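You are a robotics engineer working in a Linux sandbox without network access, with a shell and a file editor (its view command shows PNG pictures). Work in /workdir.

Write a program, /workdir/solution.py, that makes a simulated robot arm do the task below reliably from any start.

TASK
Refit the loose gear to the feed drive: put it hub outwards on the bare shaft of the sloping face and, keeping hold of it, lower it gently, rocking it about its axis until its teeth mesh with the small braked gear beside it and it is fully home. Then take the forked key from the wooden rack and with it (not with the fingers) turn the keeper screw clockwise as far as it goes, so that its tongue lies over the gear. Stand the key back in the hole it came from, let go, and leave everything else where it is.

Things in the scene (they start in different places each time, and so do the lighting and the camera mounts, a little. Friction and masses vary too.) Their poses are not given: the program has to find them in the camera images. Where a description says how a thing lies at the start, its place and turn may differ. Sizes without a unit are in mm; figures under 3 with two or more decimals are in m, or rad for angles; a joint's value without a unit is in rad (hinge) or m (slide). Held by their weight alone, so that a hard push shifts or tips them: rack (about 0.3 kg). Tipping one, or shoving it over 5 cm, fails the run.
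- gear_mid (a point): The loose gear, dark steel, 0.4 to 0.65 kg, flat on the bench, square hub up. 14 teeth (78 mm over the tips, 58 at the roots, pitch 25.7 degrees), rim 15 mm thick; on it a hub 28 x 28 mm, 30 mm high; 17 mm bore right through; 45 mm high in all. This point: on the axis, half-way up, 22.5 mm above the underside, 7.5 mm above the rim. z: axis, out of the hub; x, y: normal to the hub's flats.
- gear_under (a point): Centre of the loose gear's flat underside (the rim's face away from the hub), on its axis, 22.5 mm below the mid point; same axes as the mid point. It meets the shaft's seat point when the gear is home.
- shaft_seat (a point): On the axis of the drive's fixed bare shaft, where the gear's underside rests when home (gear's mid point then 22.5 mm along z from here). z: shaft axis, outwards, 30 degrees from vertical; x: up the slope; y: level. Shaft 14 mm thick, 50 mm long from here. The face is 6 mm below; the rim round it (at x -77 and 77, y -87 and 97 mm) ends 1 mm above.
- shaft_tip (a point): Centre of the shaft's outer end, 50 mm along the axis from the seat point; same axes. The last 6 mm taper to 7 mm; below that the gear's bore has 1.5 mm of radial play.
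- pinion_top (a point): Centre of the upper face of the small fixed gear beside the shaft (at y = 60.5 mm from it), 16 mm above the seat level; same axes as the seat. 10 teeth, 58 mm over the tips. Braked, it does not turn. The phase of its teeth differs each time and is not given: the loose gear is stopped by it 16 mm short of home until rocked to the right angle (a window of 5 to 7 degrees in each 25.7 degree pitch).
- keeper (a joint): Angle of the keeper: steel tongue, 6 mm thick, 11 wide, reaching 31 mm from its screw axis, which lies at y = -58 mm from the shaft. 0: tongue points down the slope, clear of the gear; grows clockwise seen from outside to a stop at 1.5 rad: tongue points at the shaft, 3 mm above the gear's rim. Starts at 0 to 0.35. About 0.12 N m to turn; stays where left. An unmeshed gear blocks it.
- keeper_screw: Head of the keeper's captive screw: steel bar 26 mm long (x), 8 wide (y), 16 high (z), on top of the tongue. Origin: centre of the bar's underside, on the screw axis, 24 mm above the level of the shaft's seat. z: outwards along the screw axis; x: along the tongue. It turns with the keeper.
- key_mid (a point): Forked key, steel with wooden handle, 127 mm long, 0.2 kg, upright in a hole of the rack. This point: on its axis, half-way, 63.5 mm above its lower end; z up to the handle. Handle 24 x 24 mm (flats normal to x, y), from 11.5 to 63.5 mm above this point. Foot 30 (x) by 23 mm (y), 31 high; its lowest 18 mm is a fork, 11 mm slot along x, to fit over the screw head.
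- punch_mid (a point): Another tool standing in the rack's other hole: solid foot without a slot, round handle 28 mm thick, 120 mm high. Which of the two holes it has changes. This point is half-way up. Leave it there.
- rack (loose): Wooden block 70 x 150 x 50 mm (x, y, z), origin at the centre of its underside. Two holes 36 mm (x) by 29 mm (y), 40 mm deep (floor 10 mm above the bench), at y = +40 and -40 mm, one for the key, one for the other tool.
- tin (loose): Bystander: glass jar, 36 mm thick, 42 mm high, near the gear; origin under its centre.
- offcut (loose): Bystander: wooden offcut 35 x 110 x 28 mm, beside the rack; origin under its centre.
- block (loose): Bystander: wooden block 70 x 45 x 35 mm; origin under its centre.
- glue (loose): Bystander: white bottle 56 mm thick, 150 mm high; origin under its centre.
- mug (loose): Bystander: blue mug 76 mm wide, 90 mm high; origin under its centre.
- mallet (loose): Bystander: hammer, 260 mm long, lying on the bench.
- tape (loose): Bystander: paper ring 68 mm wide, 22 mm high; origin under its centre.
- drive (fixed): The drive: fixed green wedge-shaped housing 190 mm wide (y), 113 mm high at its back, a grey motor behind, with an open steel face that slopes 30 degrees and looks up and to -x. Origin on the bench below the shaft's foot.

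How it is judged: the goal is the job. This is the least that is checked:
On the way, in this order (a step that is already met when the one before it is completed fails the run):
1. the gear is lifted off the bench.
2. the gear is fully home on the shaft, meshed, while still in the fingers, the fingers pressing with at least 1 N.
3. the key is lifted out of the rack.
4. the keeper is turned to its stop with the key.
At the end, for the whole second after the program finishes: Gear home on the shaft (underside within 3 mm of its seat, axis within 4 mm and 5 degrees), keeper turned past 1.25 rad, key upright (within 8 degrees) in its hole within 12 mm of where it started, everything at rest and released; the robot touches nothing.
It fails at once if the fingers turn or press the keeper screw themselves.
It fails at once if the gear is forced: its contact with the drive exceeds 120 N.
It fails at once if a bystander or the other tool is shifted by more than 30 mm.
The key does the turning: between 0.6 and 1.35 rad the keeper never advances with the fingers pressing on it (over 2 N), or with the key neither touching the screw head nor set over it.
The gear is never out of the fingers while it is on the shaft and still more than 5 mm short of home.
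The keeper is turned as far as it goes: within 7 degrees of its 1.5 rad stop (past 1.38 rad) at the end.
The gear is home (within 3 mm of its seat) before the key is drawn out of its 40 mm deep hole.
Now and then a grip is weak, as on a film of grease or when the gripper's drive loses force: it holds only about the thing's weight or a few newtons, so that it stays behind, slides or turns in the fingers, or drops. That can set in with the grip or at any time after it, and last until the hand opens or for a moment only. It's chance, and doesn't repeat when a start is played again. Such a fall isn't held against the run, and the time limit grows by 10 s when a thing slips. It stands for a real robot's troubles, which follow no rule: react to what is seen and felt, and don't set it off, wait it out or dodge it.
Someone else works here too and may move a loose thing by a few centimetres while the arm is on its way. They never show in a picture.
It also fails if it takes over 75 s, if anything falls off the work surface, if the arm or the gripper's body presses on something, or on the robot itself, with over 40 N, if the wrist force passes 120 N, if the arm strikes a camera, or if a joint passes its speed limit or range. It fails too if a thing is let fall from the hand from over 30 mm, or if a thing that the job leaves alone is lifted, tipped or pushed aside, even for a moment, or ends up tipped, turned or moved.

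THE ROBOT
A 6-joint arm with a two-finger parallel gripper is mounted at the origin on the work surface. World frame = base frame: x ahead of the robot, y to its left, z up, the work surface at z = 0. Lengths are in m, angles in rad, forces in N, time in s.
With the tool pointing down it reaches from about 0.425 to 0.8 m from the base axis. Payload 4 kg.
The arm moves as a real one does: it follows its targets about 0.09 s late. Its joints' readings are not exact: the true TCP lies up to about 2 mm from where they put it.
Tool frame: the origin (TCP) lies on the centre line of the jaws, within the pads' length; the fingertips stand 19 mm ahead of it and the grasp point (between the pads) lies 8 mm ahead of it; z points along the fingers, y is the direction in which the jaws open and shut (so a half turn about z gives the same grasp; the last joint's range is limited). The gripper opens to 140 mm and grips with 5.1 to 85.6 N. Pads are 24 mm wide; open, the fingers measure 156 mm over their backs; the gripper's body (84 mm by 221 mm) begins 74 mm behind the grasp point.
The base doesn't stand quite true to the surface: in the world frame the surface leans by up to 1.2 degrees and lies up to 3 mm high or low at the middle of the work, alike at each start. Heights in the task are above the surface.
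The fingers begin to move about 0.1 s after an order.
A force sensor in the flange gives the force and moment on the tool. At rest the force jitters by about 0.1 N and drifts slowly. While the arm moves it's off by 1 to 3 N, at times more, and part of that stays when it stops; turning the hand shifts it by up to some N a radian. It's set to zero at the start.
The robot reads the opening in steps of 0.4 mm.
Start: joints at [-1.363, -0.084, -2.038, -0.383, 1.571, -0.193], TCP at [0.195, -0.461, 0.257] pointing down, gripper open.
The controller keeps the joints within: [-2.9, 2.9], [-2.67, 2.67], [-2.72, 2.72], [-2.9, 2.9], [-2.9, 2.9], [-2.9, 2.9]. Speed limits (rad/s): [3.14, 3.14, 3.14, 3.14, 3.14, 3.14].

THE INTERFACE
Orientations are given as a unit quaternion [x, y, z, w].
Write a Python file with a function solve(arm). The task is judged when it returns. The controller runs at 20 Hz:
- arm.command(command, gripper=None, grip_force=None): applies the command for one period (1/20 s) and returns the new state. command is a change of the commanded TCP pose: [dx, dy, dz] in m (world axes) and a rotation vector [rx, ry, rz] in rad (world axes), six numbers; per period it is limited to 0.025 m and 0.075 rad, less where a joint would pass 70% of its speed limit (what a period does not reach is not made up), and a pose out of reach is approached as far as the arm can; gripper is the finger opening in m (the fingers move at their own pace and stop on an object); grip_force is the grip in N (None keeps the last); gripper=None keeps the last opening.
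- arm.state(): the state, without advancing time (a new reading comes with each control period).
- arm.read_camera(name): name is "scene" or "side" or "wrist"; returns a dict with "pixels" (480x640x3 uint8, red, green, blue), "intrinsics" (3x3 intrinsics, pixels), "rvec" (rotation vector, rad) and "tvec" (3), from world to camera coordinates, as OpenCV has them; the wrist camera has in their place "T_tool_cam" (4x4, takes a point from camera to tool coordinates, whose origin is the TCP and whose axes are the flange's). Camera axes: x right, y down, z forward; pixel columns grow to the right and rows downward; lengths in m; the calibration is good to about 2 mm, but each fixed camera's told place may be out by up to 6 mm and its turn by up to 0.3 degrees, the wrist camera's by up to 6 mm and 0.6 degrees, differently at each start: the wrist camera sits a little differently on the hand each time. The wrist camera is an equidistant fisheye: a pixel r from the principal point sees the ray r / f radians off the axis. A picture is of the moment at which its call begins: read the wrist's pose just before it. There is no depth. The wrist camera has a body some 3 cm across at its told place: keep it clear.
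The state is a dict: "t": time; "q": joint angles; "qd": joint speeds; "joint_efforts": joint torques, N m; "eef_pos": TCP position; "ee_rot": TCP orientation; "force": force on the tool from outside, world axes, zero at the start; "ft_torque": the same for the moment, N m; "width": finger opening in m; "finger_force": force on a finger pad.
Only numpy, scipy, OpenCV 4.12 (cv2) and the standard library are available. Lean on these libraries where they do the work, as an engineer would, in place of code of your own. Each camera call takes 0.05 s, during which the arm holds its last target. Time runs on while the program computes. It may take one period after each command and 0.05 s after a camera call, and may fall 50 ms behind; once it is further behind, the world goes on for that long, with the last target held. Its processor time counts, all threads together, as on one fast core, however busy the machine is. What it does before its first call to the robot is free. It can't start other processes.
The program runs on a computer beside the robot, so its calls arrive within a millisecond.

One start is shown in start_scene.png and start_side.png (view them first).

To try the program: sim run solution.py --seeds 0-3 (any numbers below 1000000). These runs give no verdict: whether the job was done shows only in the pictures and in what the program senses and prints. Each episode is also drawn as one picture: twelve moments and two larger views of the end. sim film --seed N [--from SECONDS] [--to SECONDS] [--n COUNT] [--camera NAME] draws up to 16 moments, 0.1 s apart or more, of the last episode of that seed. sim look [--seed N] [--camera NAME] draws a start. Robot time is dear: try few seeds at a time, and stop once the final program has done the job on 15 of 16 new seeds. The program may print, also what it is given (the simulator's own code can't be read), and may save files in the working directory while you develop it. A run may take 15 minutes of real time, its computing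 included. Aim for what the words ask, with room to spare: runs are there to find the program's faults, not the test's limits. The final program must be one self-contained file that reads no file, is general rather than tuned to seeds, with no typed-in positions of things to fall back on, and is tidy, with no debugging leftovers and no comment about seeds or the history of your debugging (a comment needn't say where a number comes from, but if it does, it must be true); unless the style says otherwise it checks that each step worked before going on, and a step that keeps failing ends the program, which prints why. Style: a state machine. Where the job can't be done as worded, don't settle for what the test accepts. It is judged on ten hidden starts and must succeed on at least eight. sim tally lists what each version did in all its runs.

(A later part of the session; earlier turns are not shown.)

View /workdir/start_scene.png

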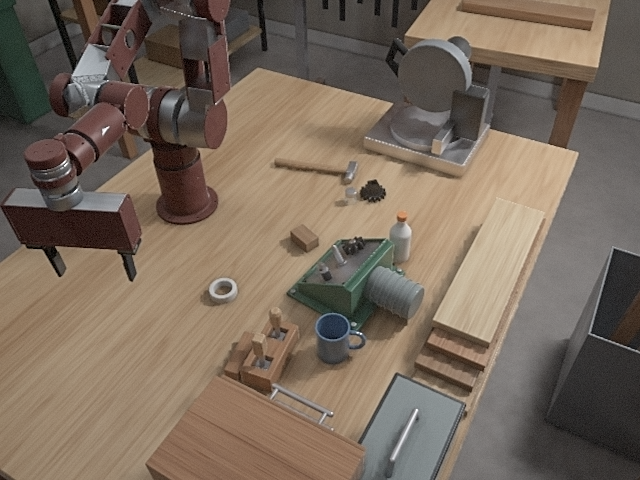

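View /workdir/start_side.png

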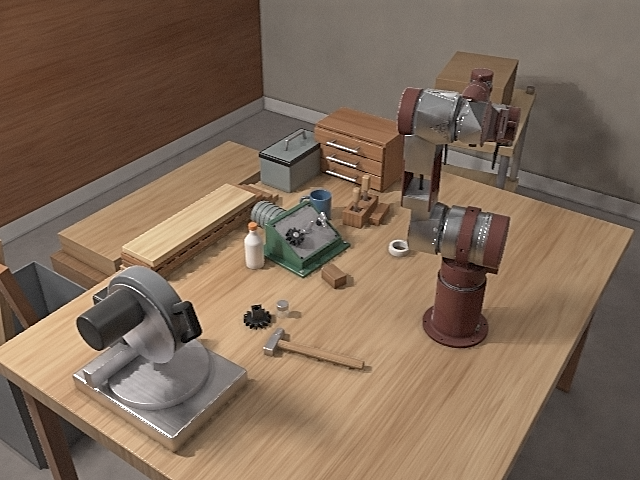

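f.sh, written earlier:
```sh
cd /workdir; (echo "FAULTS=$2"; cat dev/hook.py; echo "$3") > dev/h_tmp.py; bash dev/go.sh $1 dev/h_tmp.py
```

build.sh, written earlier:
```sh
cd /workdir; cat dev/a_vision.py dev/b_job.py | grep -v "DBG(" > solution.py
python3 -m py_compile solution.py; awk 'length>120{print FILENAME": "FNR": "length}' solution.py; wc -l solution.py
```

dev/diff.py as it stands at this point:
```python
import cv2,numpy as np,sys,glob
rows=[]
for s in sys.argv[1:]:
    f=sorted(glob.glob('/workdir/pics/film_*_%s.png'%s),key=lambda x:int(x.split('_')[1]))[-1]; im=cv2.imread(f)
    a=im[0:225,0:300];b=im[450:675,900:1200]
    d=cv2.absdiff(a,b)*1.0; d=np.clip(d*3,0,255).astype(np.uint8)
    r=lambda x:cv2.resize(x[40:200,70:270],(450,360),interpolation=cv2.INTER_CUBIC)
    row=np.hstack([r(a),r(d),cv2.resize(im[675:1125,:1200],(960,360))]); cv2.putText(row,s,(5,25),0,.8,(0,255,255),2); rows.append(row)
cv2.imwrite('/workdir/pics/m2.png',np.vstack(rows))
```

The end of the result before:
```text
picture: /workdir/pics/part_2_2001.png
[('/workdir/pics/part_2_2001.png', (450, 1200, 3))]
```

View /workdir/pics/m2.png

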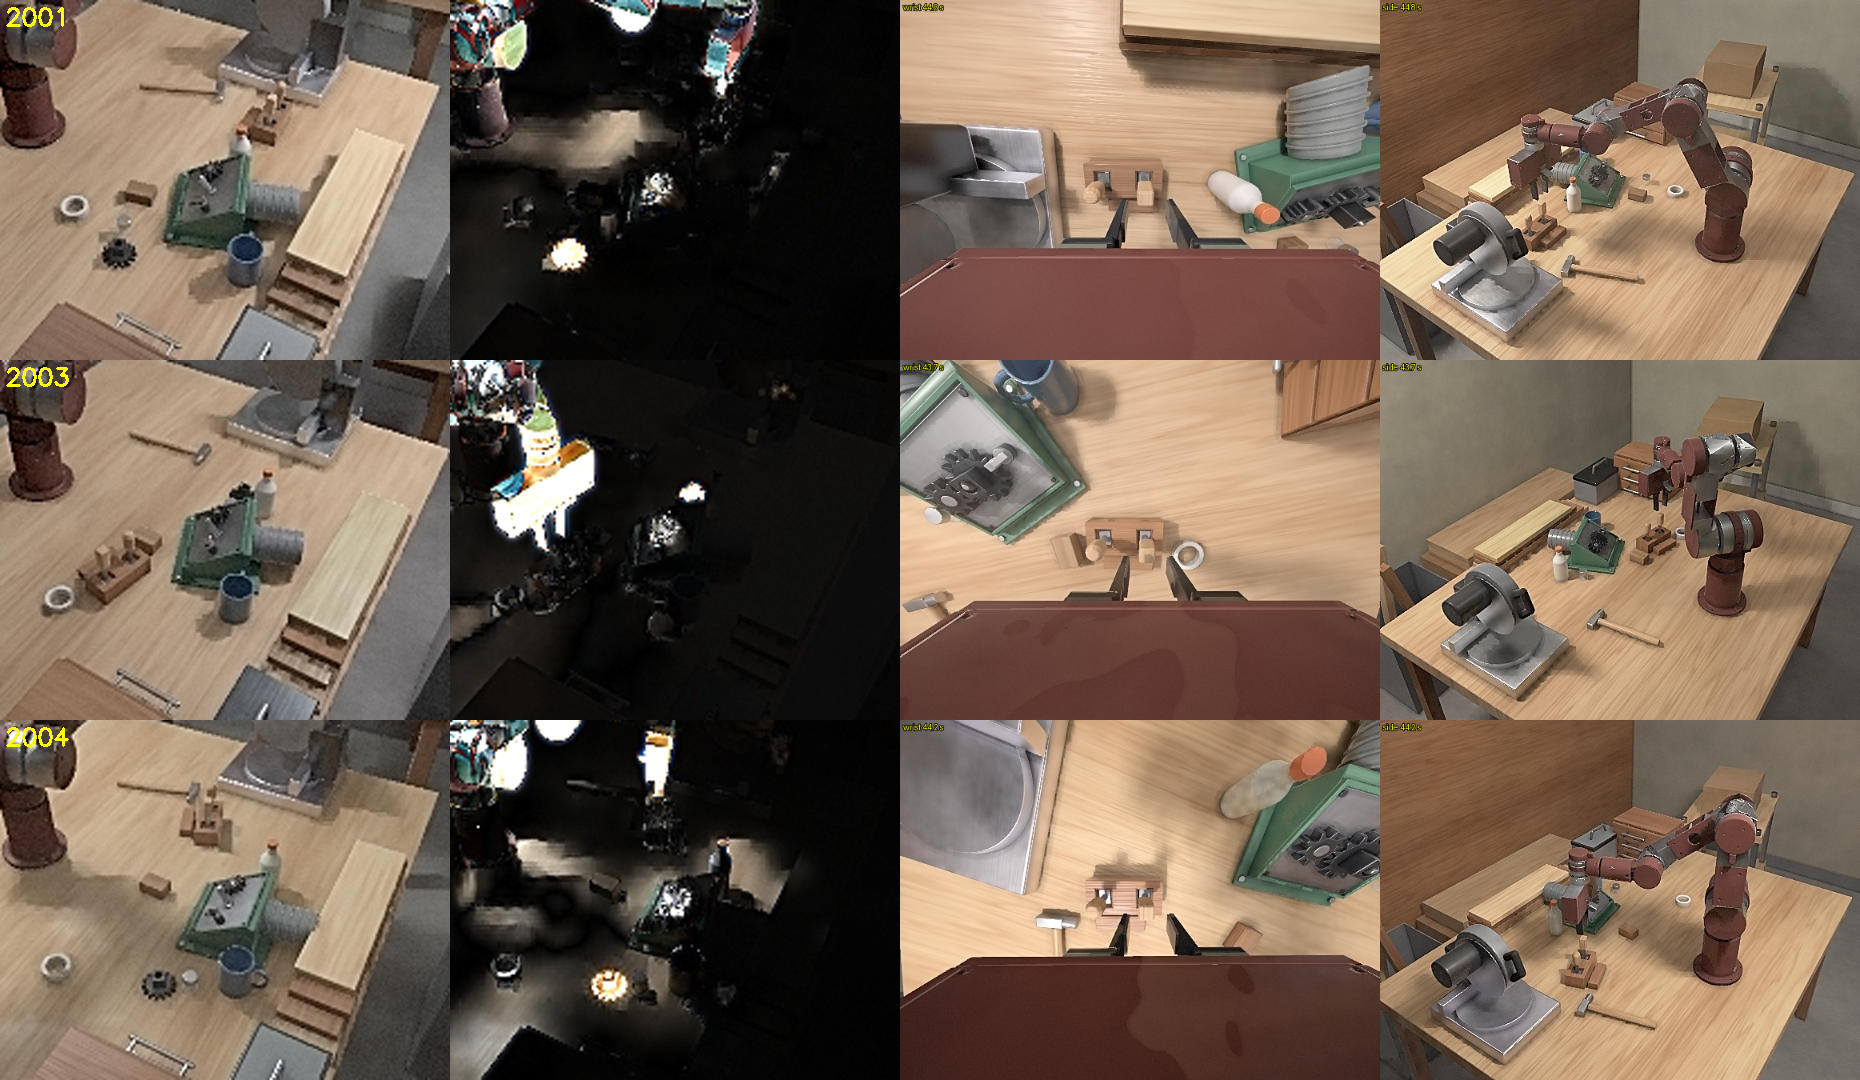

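```bash
cd /workdir; for s in 2003 2004; do sim film --seed $s --from 0 --to 43.5 --n 2 --camera scene; done; python3 - <<'EOF'
import cv2,glob,numpy as np
rows=[]
for s in (2001,2003,2004):
    im=cv2.imread(sorted(glob.glob('pics/part*%d*'%s))[-1]); a,b=im[:,:600],im[:,600:]
    n=lambda x:(lambda g:(g-cv2.GaussianBlur(g,(0,0),3))/cv2.GaussianBlur(g+20,(0,0),3))(cv2.cvtColor(x,6).astype(np.float32))
    A,B=n(a),n(b); d=np.clip(128+300*np.dstack([A,B,B]),0,255).astype(np.uint8)
    rows.append(cv2.resize(d[90:380,150:480],None,fx=2,fy=2))
cv2.imwrite('pics/m2.png',np.hstack(rows))
EOF
```

View /workdir/pics/m2.png

```text
picture: /workdir/pics/part_3_2003.png
picture: /workdir/pics/part_4_2004.png
```

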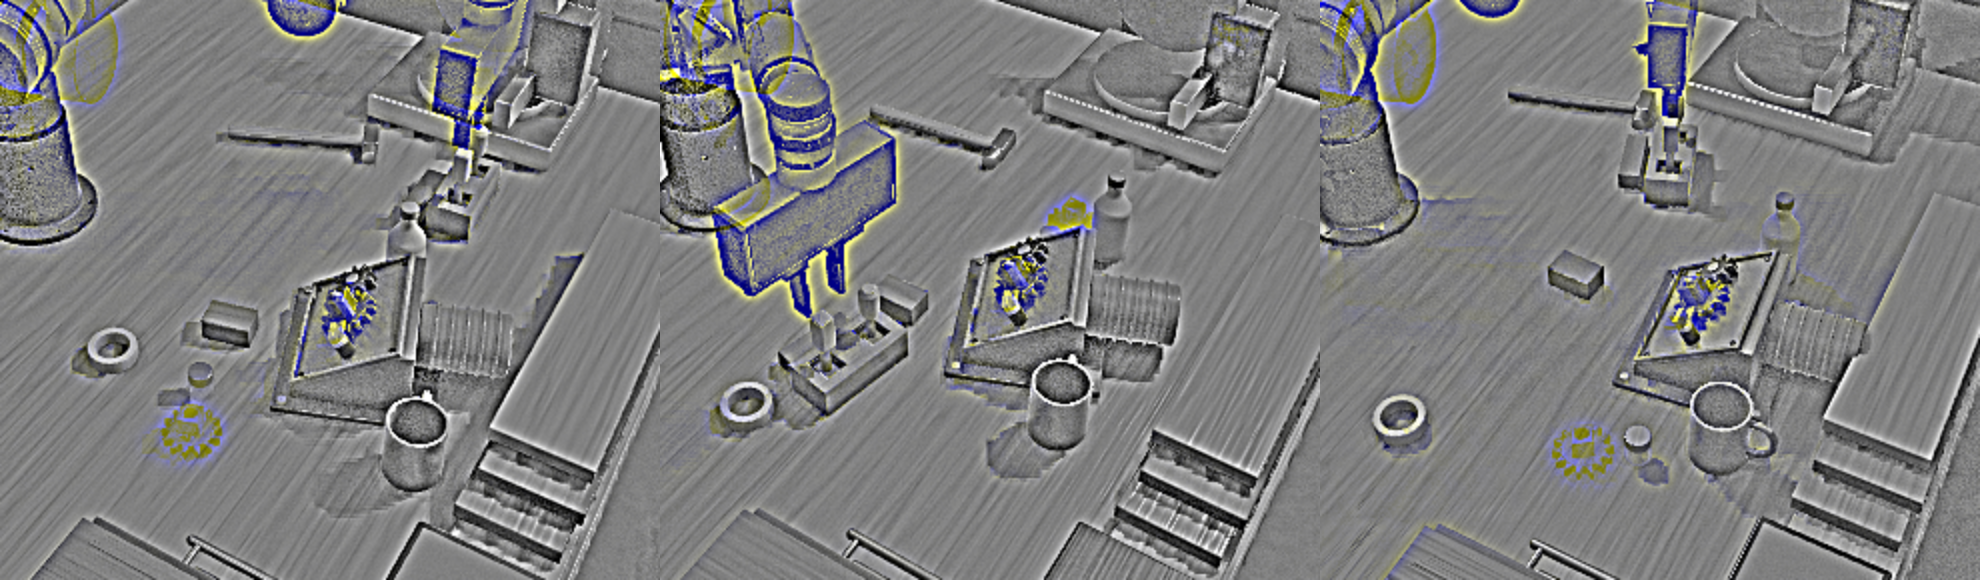

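```bash
cd /workdir; python3 - <<'EOF'
import cv2,glob,numpy as np
a=cv2.imread('pics/film_40_2002.png')[675:,600:];b=cv2.imread('pics/film_42_2002.png')[675:,600:]
n=lambda x:(lambda g:(g-cv2.GaussianBlur(g,(0,0),3))/cv2.GaussianBlur(g+20,(0,0),3))(cv2.cvtColor(x,6).astype(np.float32))
A,B=n(a),n(b); d=np.clip(128+300*np.dstack([A,B,B]),0,255).astype(np.uint8)
cv2.imwrite('pics/m2.png',np.hstack([cv2.resize(x[230:350,165:275],None,fx=5.5,fy=5.5,interpolation=cv2.INTER_CUBIC) for x in (a,b,d)]))
EOF
```

View /workdir/pics/m2.png

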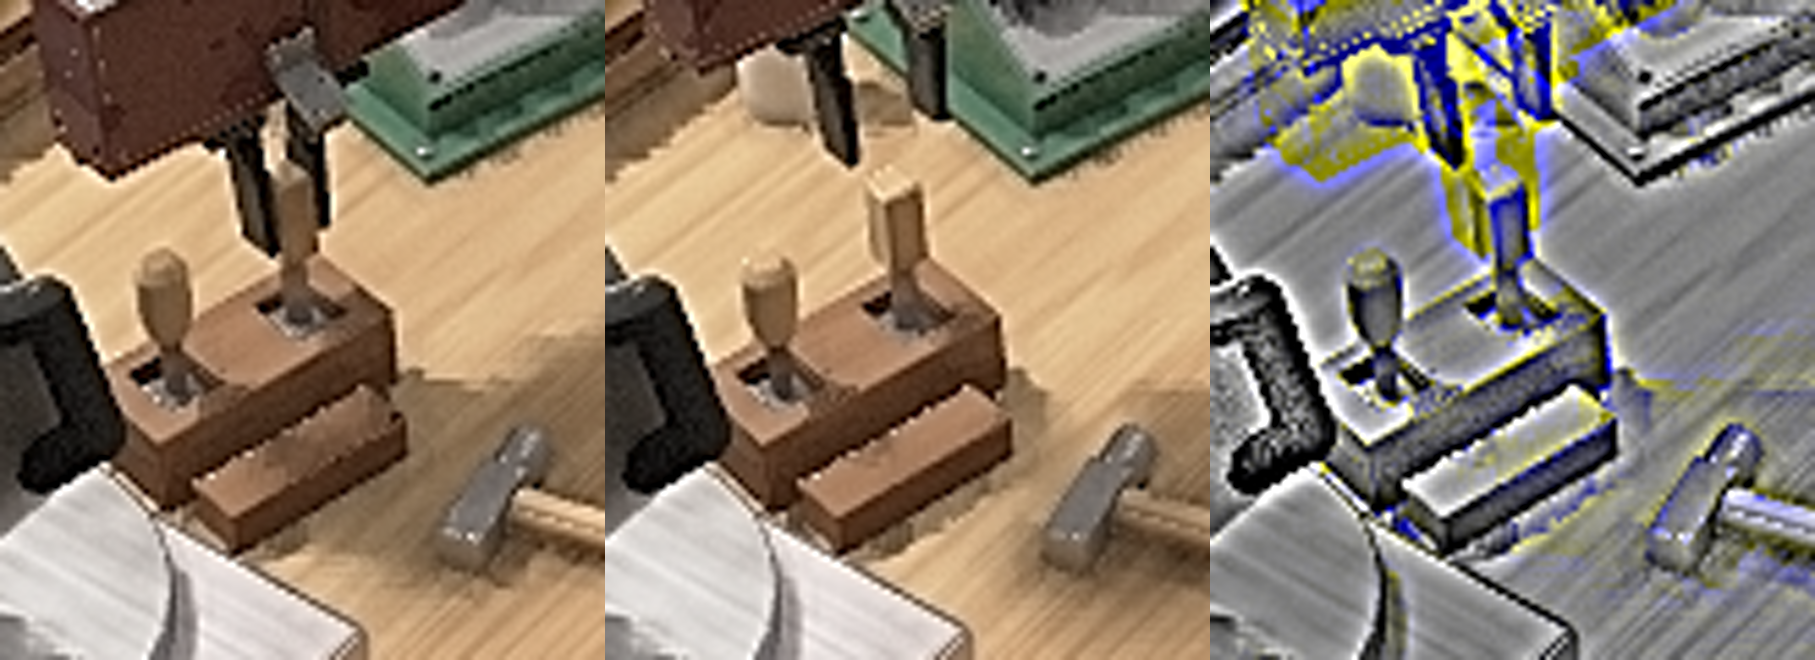

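```bash
cd /workdir; bash dev/build.sh; cat > dev/brief.sh <<'EOF'
cd /workdir; sim run solution.py --seeds $1 | tee -a runs.log | awk '/^seed/||/peaks/{print;next} / s  [A-Z_]+$/{printf "%s:%s ",$3,$1;nl=1;next} {if(nl)print "";nl=0;print}' | grep -v "drawn\|printed"
EOF
bash dev/brief.sh 3001-3004; sim tally | tail -1
```

```text
1543 solution.py
seed 3001: ran (41.92 s, 1.82 s of it while the program computed)
  peaks (forces smoothed over 0.04 s; joint_speed as a share of its limit): {'wrist_N': 11.5, 'joint_speed': 0.52}
SURVEY:0.0 STUDY_DRIVE:2.7 FIND_GEAR:4.1 PICK_GEAR:5.9 CARRY_GEAR:9.5 START_GEAR:12.1 MESH_GEAR:14.2 
             the gear bears on its seat, at a measured height of -1.0 mm
RELEASE_GEAR:16.9 FIND_KEY:18.1 PICK_KEY:19.9 CARRY_KEY:23.3 ENGAGE_KEY:25.5 TURN_KEEPER:27.9 CHECK_KEEPER:31.2 
             the keeper is seen 1 degrees from its stop
RETURN_KEY:33.6 STAND_KEY:37.0 
             the key is seen 1.8 mm from the middle of its hole
     40.6 s  done
seed 3002: ran (48.88 s, 1.63 s of it while the program computed)
  peaks (forces smoothed over 0.04 s; joint_speed as a share of its limit): {'wrist_N': 14.92, 'joint_speed': 0.5}
SURVEY:0.0 STUDY_DRIVE:2.7 FIND_GEAR:3.8 PICK_GEAR:5.8 CARRY_GEAR:9.4 START_GEAR:12.3 MESH_GEAR:14.1 
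             the gear bears on its seat, at a measured height of -1.2 mm
RELEASE_GEAR:16.9 FIND_KEY:18.1 PICK_KEY:19.9 CARRY_KEY:25.3 ENGAGE_KEY:30.0 TURN_KEEPER:32.3 CHECK_KEEPER:35.9 
             the keeper is seen 0 degrees from its stop
RETURN_KEY:38.3 STAND_KEY:43.9 
             the key is seen 0.6 mm from the middle of its hole
     47.5 s  done
seed 3003: ran (44.38 s, 1.53 s of it while the program computed)
  peaks (forces smoothed over 0.04 s; joint_speed as a share of its limit): {'wrist_N': 9.86, 'joint_speed': 0.56}
SURVEY:0.0 STUDY_DRIVE:3.2 FIND_GEAR:5.4 PICK_GEAR:7.5 CARRY_GEAR:11.0 START_GEAR:13.5 MESH_GEAR:15.4 
             the gear bears on its seat, at a measured height of -0.8 mm
RELEASE_GEAR:18.1 FIND_KEY:19.3 PICK_KEY:21.2 CARRY_KEY:24.3 ENGAGE_KEY:27.2 TURN_KEEPER:29.5 CHECK_KEEPER:33.2 
             the keeper is seen 2 degrees from its stop
RETURN_KEY:35.6 STAND_KEY:39.4 
             the key is seen 1.8 mm from the middle of its hole
     43.0 s  done
seed 3004: ran (44.33 s, 1.33 s of it while the program computed)
  peaks (forces smoothed over 0.04 s; joint_speed as a share of its limit): {'wrist_N': 8.08, 'joint_speed': 0.51}
SURVEY:0.0 STUDY_DRIVE:2.9 FIND_GEAR:5.0 PICK_GEAR:7.0 CARRY_GEAR:10.9 START_GEAR:13.6 MESH_GEAR:15.4 
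             the gear bears on its seat, at a measured height of -1.1 mm
RELEASE_GEAR:18.2 FIND_KEY:19.4 PICK_KEY:21.6 CARRY_KEY:24.6 ENGAGE_KEY:27.7 TURN_KEEPER:29.9 CHECK_KEEPER:33.5 
             the keeper is seen 0 degrees from its stop
RETURN_KEY:35.9 STAND_KEY:39.5 
             the key is seen 0.3 mm from the middle of its hole
     43.0 s  done
4 run
version 22, solution.py as it stands: 4 runs, on seeds 3001-3004; peak wrist force 15 N, highest fall 0 mm, largest shift of a thing to be left alone 2 mm
```

```bash
cd /workdir; bash dev/brief.sh 3005-3008; sim tally | tail -1
cat > dev/ends.py <<'EOF'
import cv2,numpy as np,sys,glob
o=[]
for s in sys.argv[1:]:
    f=sorted(glob.glob('/workdir/pics/film_*_%s.png'%s),key=lambda x:int(x.split('_')[1]))[-1]; im=cv2.imread(f)[675:1125]
    t=np.hstack([cv2.resize(im[:320,:600],(562,300)),cv2.resize(im[150:350,740:1020],(420,300),interpolation=cv2.INTER_CUBIC)]); cv2.putText(t,s,(5,45),0,.8,(0,255,255),2); o.append(t)
cv2.imwrite('/workdir/pics/m2.png',np.vstack([np.hstack(o[i:i+2]) for i in range(0,len(o),2)]))
EOF
python3 dev/ends.py 300{1..8}
```

View /workdir/pics/m2.png

```text
seed 3005: ran (42.97 s, 1.77 s of it while the program computed)
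  peaks (forces smoothed over 0.04 s; joint_speed as a share of its limit): {'wrist_N': 8.53, 'joint_speed': 0.52}
SURVEY:0.0 STUDY_DRIVE:2.8 FIND_GEAR:4.4 PICK_GEAR:6.4 CARRY_GEAR:10.4 START_GEAR:12.9 MESH_GEAR:14.7 
             the gear bears on its seat, at a measured height of 0.4 mm
RELEASE_GEAR:17.2 FIND_KEY:18.5 PICK_KEY:20.5 CARRY_KEY:23.7 ENGAGE_KEY:26.8 TURN_KEEPER:29.0 CHECK_KEEPER:32.5 
             the keeper is seen 1 degrees from its stop
RETURN_KEY:35.0 STAND_KEY:38.0 
             the key is seen 1.5 mm from the middle of its hole
     41.6 s  done
seed 3006: ran (46.84 s, 2.64 s of it while the program computed)
  peaks (forces smoothed over 0.04 s; joint_speed as a share of its limit): {'wrist_N': 8.38, 'joint_speed': 0.53}
SURVEY:0.0 STUDY_DRIVE:3.4 FIND_GEAR:5.4 PICK_GEAR:7.5 CARRY_GEAR:11.3 START_GEAR:14.5 MESH_GEAR:16.4 
             the gear bears on its seat, at a measured height of 0.7 mm
RELEASE_GEAR:18.8 FIND_KEY:20.1 PICK_KEY:23.0 CARRY_KEY:26.9 ENGAGE_KEY:31.4 TURN_KEEPER:33.5 CHECK_KEEPER:37.0 
             the keeper is seen 0 degrees from its stop
RETURN_KEY:37.9 STAND_KEY:41.9 
             the key is seen 1.3 mm from the middle of its hole
     45.5 s  done
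seed 3007: ran (43.93 s, 2.58 s of it while the program computed)
  peaks (forces smoothed over 0.04 s; joint_speed as a share of its limit): {'wrist_N': 7.73, 'joint_speed': 0.46}
SURVEY:0.0 STUDY_DRIVE:3.5 FIND_GEAR:5.2 PICK_GEAR:7.1 CARRY_GEAR:10.6 START_GEAR:13.6 MESH_GEAR:15.6 
             the gear bears on its seat, at a measured height of 0.2 mm
RELEASE_GEAR:18.1 FIND_KEY:19.4 PICK_KEY:21.7 CARRY_KEY:24.7 ENGAGE_KEY:28.0 TURN_KEEPER:30.1 CHECK_KEEPER:33.5 
             the keeper is seen 0 degrees from its stop
RETURN_KEY:35.9 STAND_KEY:39.1 
             the key is seen 1.3 mm from the middle of its hole
     42.6 s  done
seed 3008: ran (44.45 s, 2.45 s of it while the program computed)
  peaks (forces smoothed over 0.04 s; joint_speed as a share of its limit): {'wrist_N': 9.35, 'joint_speed': 0.5}
SURVEY:0.0 STUDY_DRIVE:3.2 FIND_GEAR:4.7 PICK_GEAR:6.7 CARRY_GEAR:10.6 START_GEAR:13.7 MESH_GEAR:15.6 
             the gear bears on its seat, at a measured height of -1.0 mm
RELEASE_GEAR:18.3 FIND_KEY:19.5 PICK_KEY:21.5 CARRY_KEY:24.7 ENGAGE_KEY:27.4 TURN_KEEPER:29.9 CHECK_KEEPER:33.5 
             the keeper is seen 2 degrees from its stop
RETURN_KEY:36.0 STAND_KEY:39.6 
             the key is seen 1.4 mm from the middle of its hole
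     43.1 s  done
4 run
version 22, solution.py as it stands: 8 runs, on seeds 3001-3008; peak wrist force 15 N, highest fall 0 mm, largest shift of a thing to be left alone 2 mm
```

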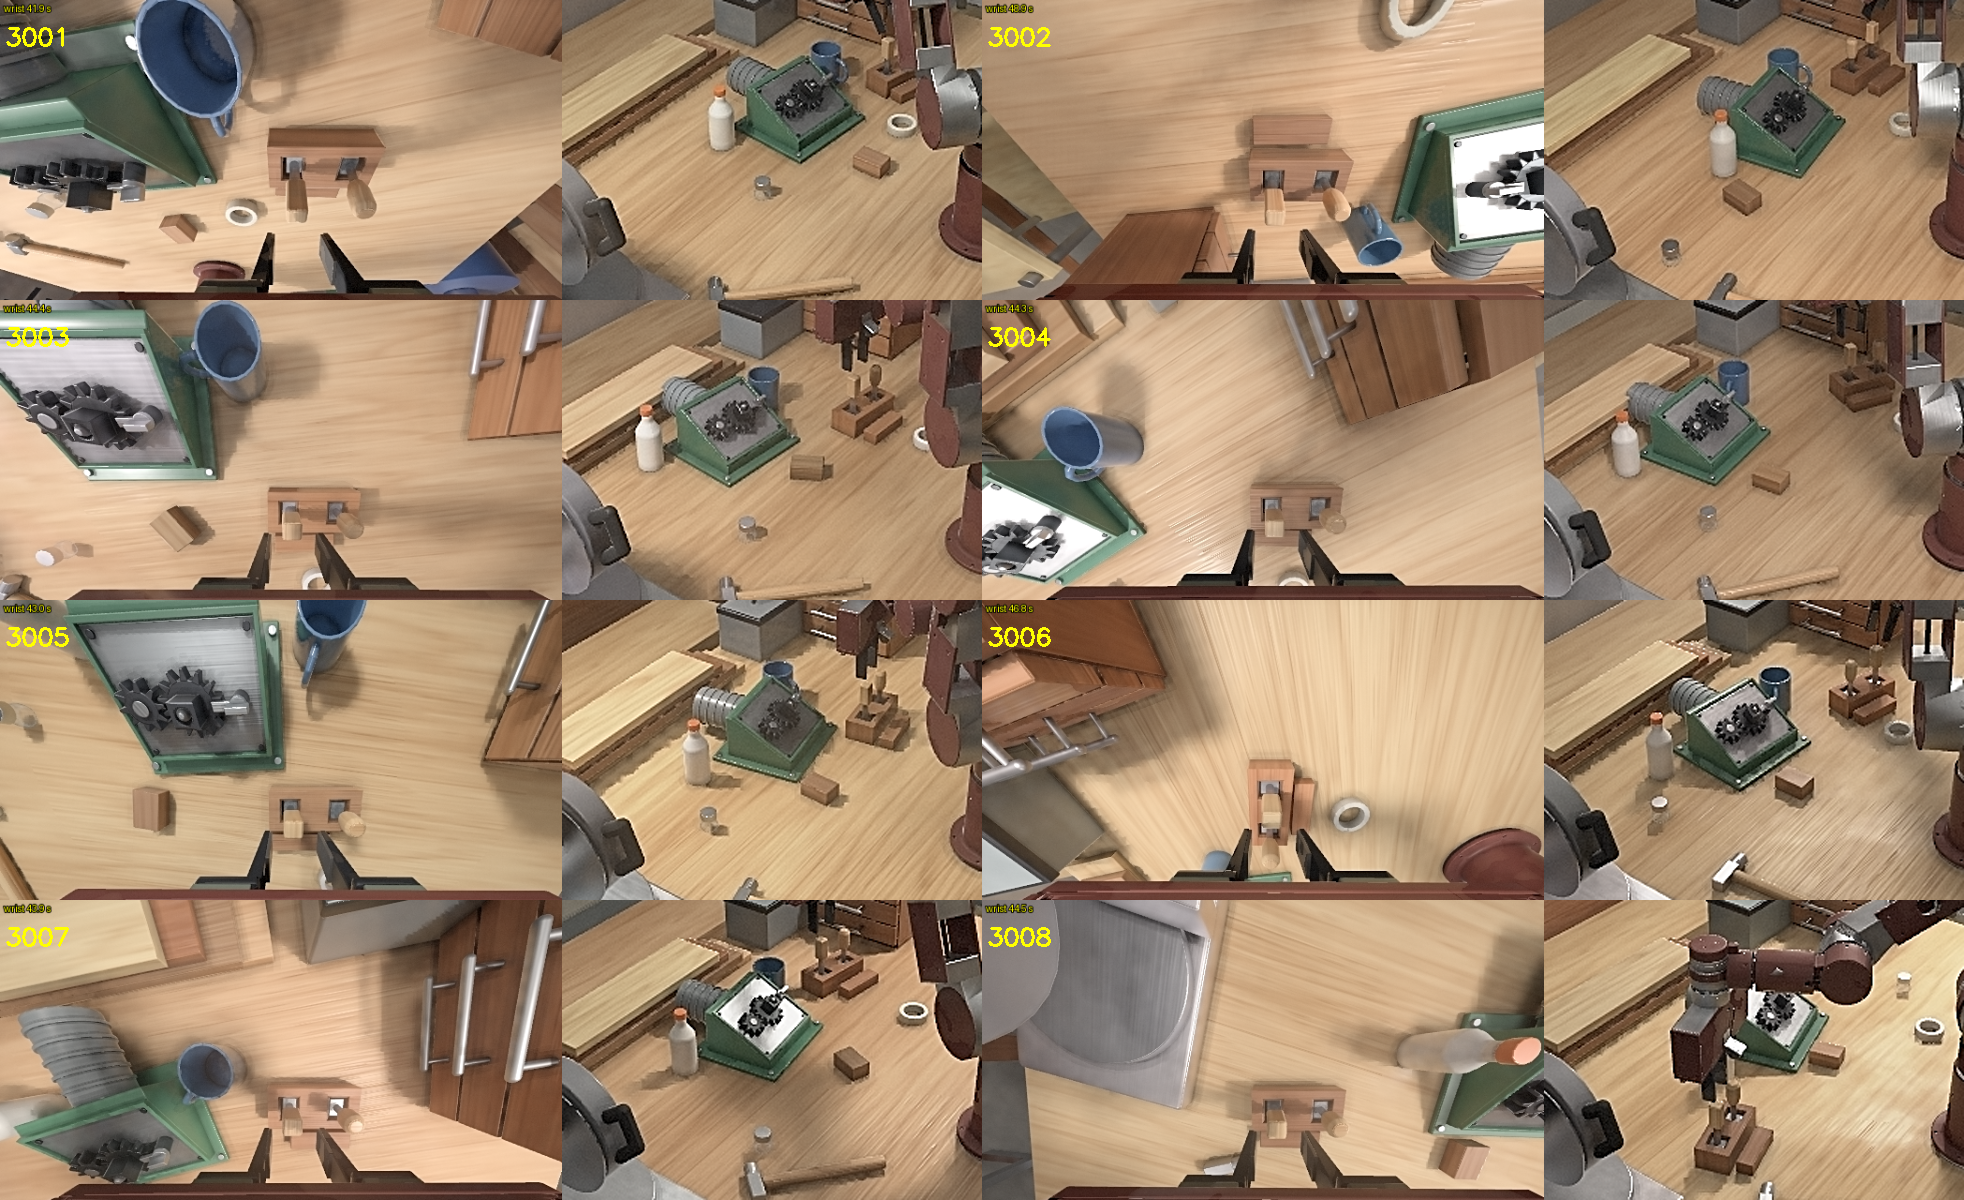

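```bash
cd /workdir; bash dev/brief.sh 3009-3012; sim tally | tail -1
```

```text
seed 3009: ran (50.65 s, 1.8 s of it while the program computed)
  peaks (forces smoothed over 0.04 s; joint_speed as a share of its limit): {'wrist_N': 8.5, 'joint_speed': 0.54}
SURVEY:0.0 STUDY_DRIVE:2.8 FIND_GEAR:4.9 PICK_GEAR:7.3 
             the gear slips as it is lifted
SET_GEAR_DOWN:11.4 FIND_GEAR:11.8 PICK_GEAR:13.9 CARRY_GEAR:17.4 START_GEAR:20.4 MESH_GEAR:22.2 
             the gear bears on its seat, at a measured height of 3.5 mm
RELEASE_GEAR:24.4 FIND_KEY:25.6 PICK_KEY:27.8 CARRY_KEY:30.8 ENGAGE_KEY:33.9 TURN_KEEPER:36.0 CHECK_KEEPER:39.5 
             the keeper is seen 2 degrees from its stop
RETURN_KEY:41.9 STAND_KEY:45.9 
             the key is seen 1.1 mm from the middle of its hole
     49.3 s  done
seed 3010: ran (42.32 s, 2.32 s of it while the program computed)
  peaks (forces smoothed over 0.04 s; joint_speed as a share of its limit): {'wrist_N': 8.85, 'joint_speed': 0.47}
SURVEY:0.0 STUDY_DRIVE:3.5 FIND_GEAR:4.7 PICK_GEAR:6.8 CARRY_GEAR:10.3 START_GEAR:13.1 MESH_GEAR:14.9 
             the gear bears on its seat, at a measured height of -1.3 mm
RELEASE_GEAR:17.6 FIND_KEY:18.9 PICK_KEY:20.6 CARRY_KEY:23.8 ENGAGE_KEY:25.9 TURN_KEEPER:28.3 CHECK_KEEPER:32.1 
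             the keeper is seen 3 degrees from its stop
RETURN_KEY:34.4 STAND_KEY:37.4 
             the key is seen 0.9 mm from the middle of its hole
     40.9 s  done
seed 3011: ran (44.99 s, 2.69 s of it while the program computed)
  peaks (forces smoothed over 0.04 s; joint_speed as a share of its limit): {'wrist_N': 9.37, 'joint_speed': 0.55}
SURVEY:0.0 STUDY_DRIVE:4.0 FIND_GEAR:6.2 PICK_GEAR:8.3 CARRY_GEAR:12.0 START_GEAR:14.7 MESH_GEAR:16.6 
             the gear bears on its seat, at a measured height of -0.8 mm
RELEASE_GEAR:19.3 FIND_KEY:20.5 PICK_KEY:22.6 CARRY_KEY:25.6 ENGAGE_KEY:28.3 TURN_KEEPER:30.3 CHECK_KEEPER:34.1 
             the keeper is seen 0 degrees from its stop
RETURN_KEY:36.5 STAND_KEY:40.0 
             the key is seen 1.8 mm from the middle of its hole
     43.6 s  done
seed 3012: ran (42.95 s, 1.4 s of it while the program computed)
  peaks (forces smoothed over 0.04 s; joint_speed as a share of its limit): {'wrist_N': 17.55, 'joint_speed': 0.5}
SURVEY:0.0 STUDY_DRIVE:3.2 FIND_GEAR:4.8 PICK_GEAR:7.0 CARRY_GEAR:10.5 START_GEAR:13.1 MESH_GEAR:14.8 
             the gear bears on its seat, at a measured height of -1.2 mm
RELEASE_GEAR:17.6 FIND_KEY:18.8 PICK_KEY:20.5 CARRY_KEY:24.4 ENGAGE_KEY:26.5 TURN_KEEPER:28.9 CHECK_KEEPER:32.7 
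             the keeper is seen 0 degrees from its stop
RETURN_KEY:33.6 STAND_KEY:38.0 
             the key is seen 1.5 mm from the middle of its hole
     41.6 s  done
4 run
version 22, solution.py as it stands: 12 runs, on seeds 3001-3012; peak wrist force 18 N, highest fall 0 mm, largest shift of a thing to be left alone 2 mm
```

```bash
cd /workdir; bash dev/brief.sh 3013-3016; sim tally | tail -1; sim film --seed 3009 --from 24.2 --to 24.9 --n 2 --camera wrist; python3 dev/ends.py 3009 30{10..16}; python3 - <<'EOF'
import cv2,glob,numpy as np
im=cv2.imread(sorted(glob.glob('pics/part*3009*'))[-1]); print(im.shape)
cv2.imwrite('pics/m.png',np.hstack([cv2.resize(x[150:310,230:410],None,fx=4.5,fy=4.5,interpolation=cv2.INTER_CUBIC) for x in (im[:,:600],im[:,600:])]))
EOF
```

View /workdir/pics/m2.png

View /workdir/pics/m.png

```text
seed 3013: ran (47.15 s, 3.65 s of it while the program computed)
  peaks (forces smoothed over 0.04 s; joint_speed as a share of its limit): {'wrist_N': 8.58, 'joint_speed': 0.47}
SURVEY:0.0 STUDY_DRIVE:4.4 FIND_GEAR:5.8 PICK_GEAR:7.7 CARRY_GEAR:11.2 START_GEAR:14.4 MESH_GEAR:16.4 
             the gear bears on its seat, at a measured height of -0.6 mm
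RELEASE_GEAR:19.0 FIND_KEY:20.3 PICK_KEY:23.6 CARRY_KEY:27.0 ENGAGE_KEY:31.6 TURN_KEEPER:34.4 CHECK_KEEPER:37.9 
             the keeper is seen 3 degrees from its stop
RETURN_KEY:38.9 STAND_KEY:42.4 
             the key is seen 1.2 mm from the middle of its hole
     45.8 s  done
seed 3014: ran (45.7 s, 2.15 s of it while the program computed)
  peaks (forces smoothed over 0.04 s; joint_speed as a share of its limit): {'wrist_N': 8.87, 'joint_speed': 0.57}
SURVEY:0.0 STUDY_DRIVE:3.5 FIND_GEAR:5.7 PICK_GEAR:7.9 CARRY_GEAR:11.4 START_GEAR:14.2 MESH_GEAR:15.8 
             the gear bears on its seat, at a measured height of -0.5 mm
RELEASE_GEAR:18.6 FIND_KEY:19.8 PICK_KEY:21.8 CARRY_KEY:25.3 ENGAGE_KEY:28.5 TURN_KEEPER:30.8 CHECK_KEEPER:34.3 
             the keeper is seen 2 degrees from its stop
RETURN_KEY:36.7 STAND_KEY:40.7 
             the key is seen 0.8 mm from the middle of its hole
     44.4 s  done
seed 3015: ran (43.91 s, 2.66 s of it while the program computed)
  peaks (forces smoothed over 0.04 s; joint_speed as a share of its limit): {'wrist_N': 18.78, 'joint_speed': 0.46}
SURVEY:0.0 STUDY_DRIVE:4.0 FIND_GEAR:5.2 PICK_GEAR:7.0 CARRY_GEAR:10.6 START_GEAR:13.0 MESH_GEAR:14.9 
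             the gear bears on its seat, at a measured height of -2.1 mm
RELEASE_GEAR:17.8 FIND_KEY:19.0 PICK_KEY:21.5 CARRY_KEY:25.6 ENGAGE_KEY:28.1 TURN_KEEPER:30.5 CHECK_KEEPER:34.0 
             the keeper is seen 4 degrees from its stop
RETURN_KEY:35.0 STAND_KEY:39.2 
             the key is seen 1.9 mm from the middle of its hole
     42.6 s  done
seed 3016: ran (44.04 s, 2.89 s of it while the program computed)
  peaks (forces smoothed over 0.04 s; joint_speed as a share of its limit): {'wrist_N': 9.13, 'joint_speed': 0.56}
SURVEY:0.0 STUDY_DRIVE:4.2 FIND_GEAR:6.0 PICK_GEAR:8.4 CARRY_GEAR:12.2 START_GEAR:15.0 MESH_GEAR:16.7 
             the gear bears on its seat, at a measured height of -0.0 mm
RELEASE_GEAR:19.4 FIND_KEY:20.6 PICK_KEY:22.5 CARRY_KEY:25.7 ENGAGE_KEY:27.9 TURN_KEEPER:30.1 CHECK_KEEPER:33.5 
             the keeper is seen 0 degrees from its stop
RETURN_KEY:35.9 STAND_KEY:39.1 
             the key is seen 1.0 mm from the middle of its hole
     42.7 s  done
4 run
version 22, solution.py as it stands: 16 runs, on seeds 3001-3016; peak wrist force 19 N, highest fall 0 mm, largest shift of a thing to be left alone 2 mm
picture: /workdir/pics/part_5_3009.png
(450, 1200, 3)
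```

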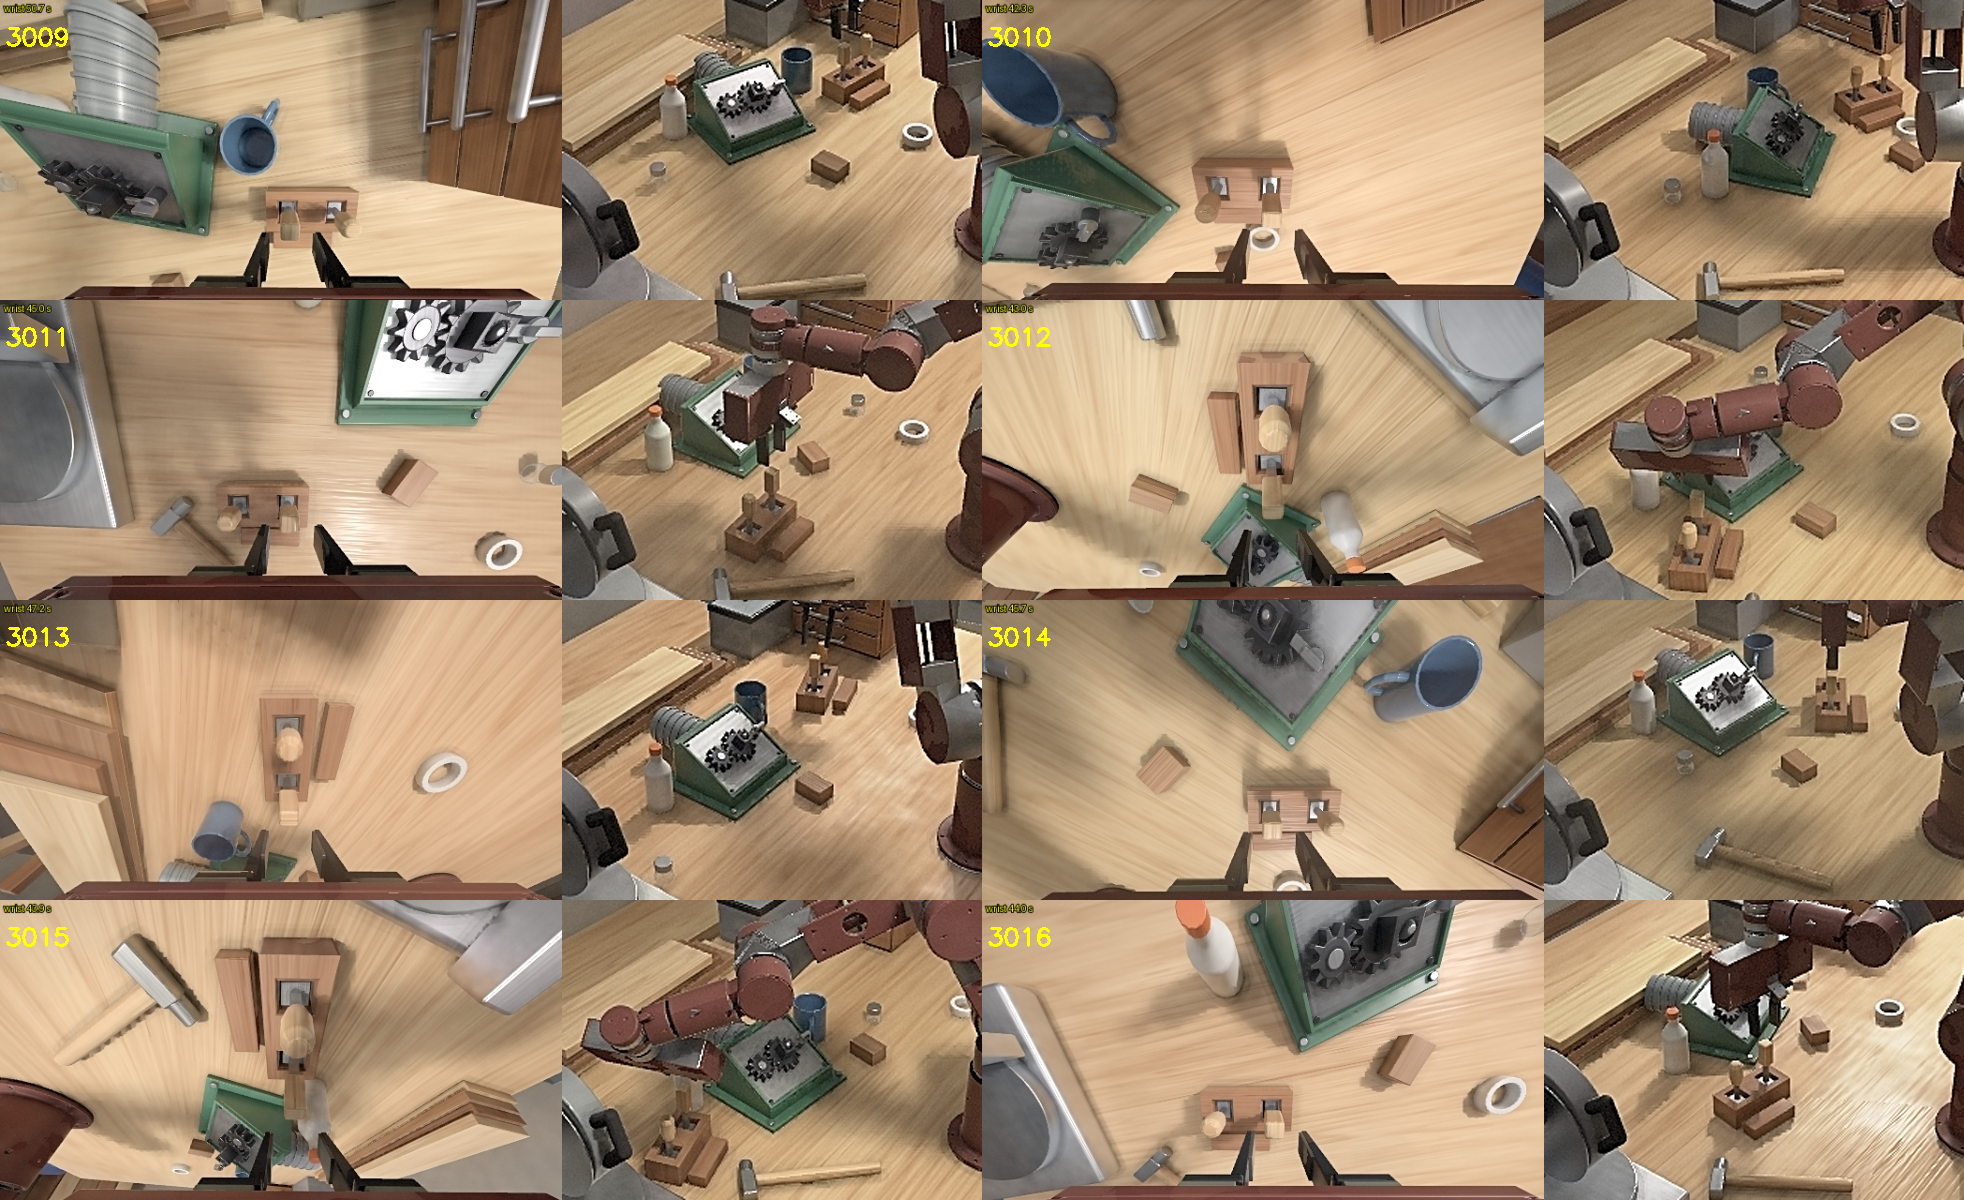

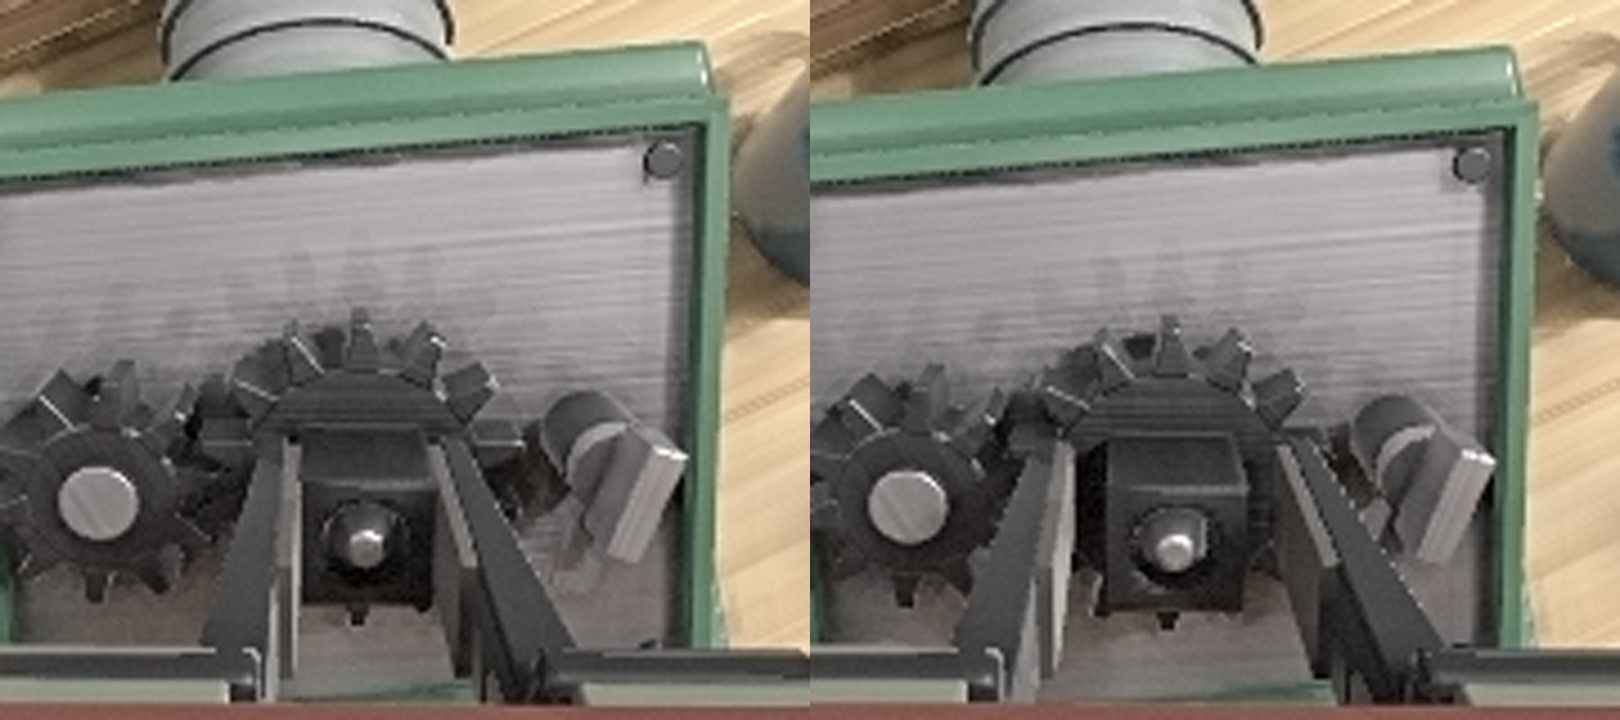

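```bash
cd /workdir; grep -n -i "seed\|dbg\|debug\|open(\"\|pickle\|todo" solution.py; grep -n "#" solution.py | grep -v -- "-----" | cut -c1-150; grep -n "^import\|^from\|print(" solution.py; sim tally
```

```text
191:# The hand, in the tool frame; a finger's y counts outwards from its pad.
198:# The room it needs: round the gripper's body, round the camera and along the camera's line of sight.
205:# The gear, from the centre of its underside; x is normal to a flat and runs through a tooth.
213:# The drive, from the shaft's seat.
217:KEEPER_STOP = np.pi / 2     # the tongue's angle from down the slope when it points at the shaft
230:# The rack from the centre of its underside, the tools from their lower ends.
246:# Colour templates: (colour, weight, points) in a frame that stands on the bench.
441:        # Turn the slide in the picture into a shift across the line of sight.
525:ENOUGH_EDGES = 65       # with fewer edge points in view the key is seen end on, and is easily mistaken
645:CLEAR = 0.17            # carried things and fingertips pass above this height
683:    # The turn about the vertical is kept apart from the tilt, so that it never takes the long way round.
888:GEAR_HOVER = 80 * MM    # above the seat
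889:KEY_HOVER = 42 * MM     # above the tongue
891:WORKSPACE = shift(0.5), (0.22, 0.5)     # its middle and half-widths
892:FORK_PLAY = 0.12        # the key turns this far before it takes the screw head along
944:    # Recovery
958:        self.views = []             # pictures that show where the bench is clear
960:        self.gear_spot = None       # where the gear lay on the bench
961:        self.gear_leads = []        # further places where it may be
962:        self.hole = None            # the key's pose in its hole, in the rack's frame
965:        self.key_missed = False     # the last look into the key's hole found it empty
966:        self.held = None            # model of the thing in the hand
967:        self.hold = None            # the grasp that was planned for it
968:        self.grip = None            # its pose in the tool frame, as last seen
969:        self.first_grip = None      # and as it was taken
970:        self.key_flip = 0.0         # which way round the fork goes on the screw head
993:    # ---- shared steps
1025:        # Depth is hard to see: until a slip, each look starts from the grip as taken, lest errors add up.
1050:    # ---- looking round
1092:    # ---- the gear
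1272:    # ---- the key
7:from enum import Enum, auto
8:from itertools import islice, product
10:import cv2
11:import numpy as np
12:from numpy.linalg import inv, norm
13:from scipy.ndimage import gaussian_filter1d
14:from scipy.optimize import least_squares
15:from scipy.spatial.transform import Rotation
923:    print(f"{'':9}{message}")
976:            print(f"{self.robot.time:5.1f} s  {state.name}")
983:                    print(f"Giving up: {state.name} keeps failing: {trouble}")
991:        print(f"{self.robot.time:5.1f} s  done")
versions 1-10: 28 runs
version 11, dev/run.py: 1 runs, on seeds 12; peak wrist force 8 N, highest fall 124 mm, largest shift of a thing to be left alone 230 mm
version 12, dev/run.py: 1 runs, on seeds 13; peak wrist force 9 N, highest fall 10 mm, largest shift of a thing to be left alone 0 mm
version 13, dev/run.py: 1 runs, on seeds 12; peak wrist force 8 N, highest fall 141 mm, largest shift of a thing to be left alone 214 mm
version 14, dev/run.py: 1 runs, on seeds 13; peak wrist force 14 N, highest fall 10 mm, largest shift of a thing to be left alone 2 mm
version 15, dev/run.py: 1 runs, on seeds 106; peak wrist force 34 N, highest fall 88 mm, largest shift of a thing to be left alone 96 mm
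version 16, dev/run.py: 1 runs, on seeds 111; peak wrist force 21 N, highest fall 0 mm, largest shift of a thing to be left alone 3 mm
version 17, dev/run.py: 1 runs, on seeds 106; peak wrist force 20 N, highest fall 98 mm, largest shift of a thing to be left alone 13 mm
version 18, dev/run.py: 1 runs, on seeds 123; peak wrist force 9 N, highest fall 0 mm, largest shift of a thing to be left alone 2 mm
version 19, solution.py: 4 runs, on seeds 2001-2004; peak wrist force 10 N, highest fall 0 mm, largest shift of a thing to be left alone 8 mm
version 20, dev/run.py: 1 runs, on seeds 2002; peak wrist force 9 N, highest fall 0 mm, largest shift of a thing to be left alone 2 mm
version 21, dev/run2.py: 1 runs, on seeds 2002; peak wrist force 9 N, highest fall 0 mm, largest shift of a thing to be left alone 2 mm
version 22, solution.py as it stands: 16 runs, on seeds 3001-3016; peak wrist force 19 N, highest fall 0 mm, largest shift of a thing to be left alone 2 mm
```

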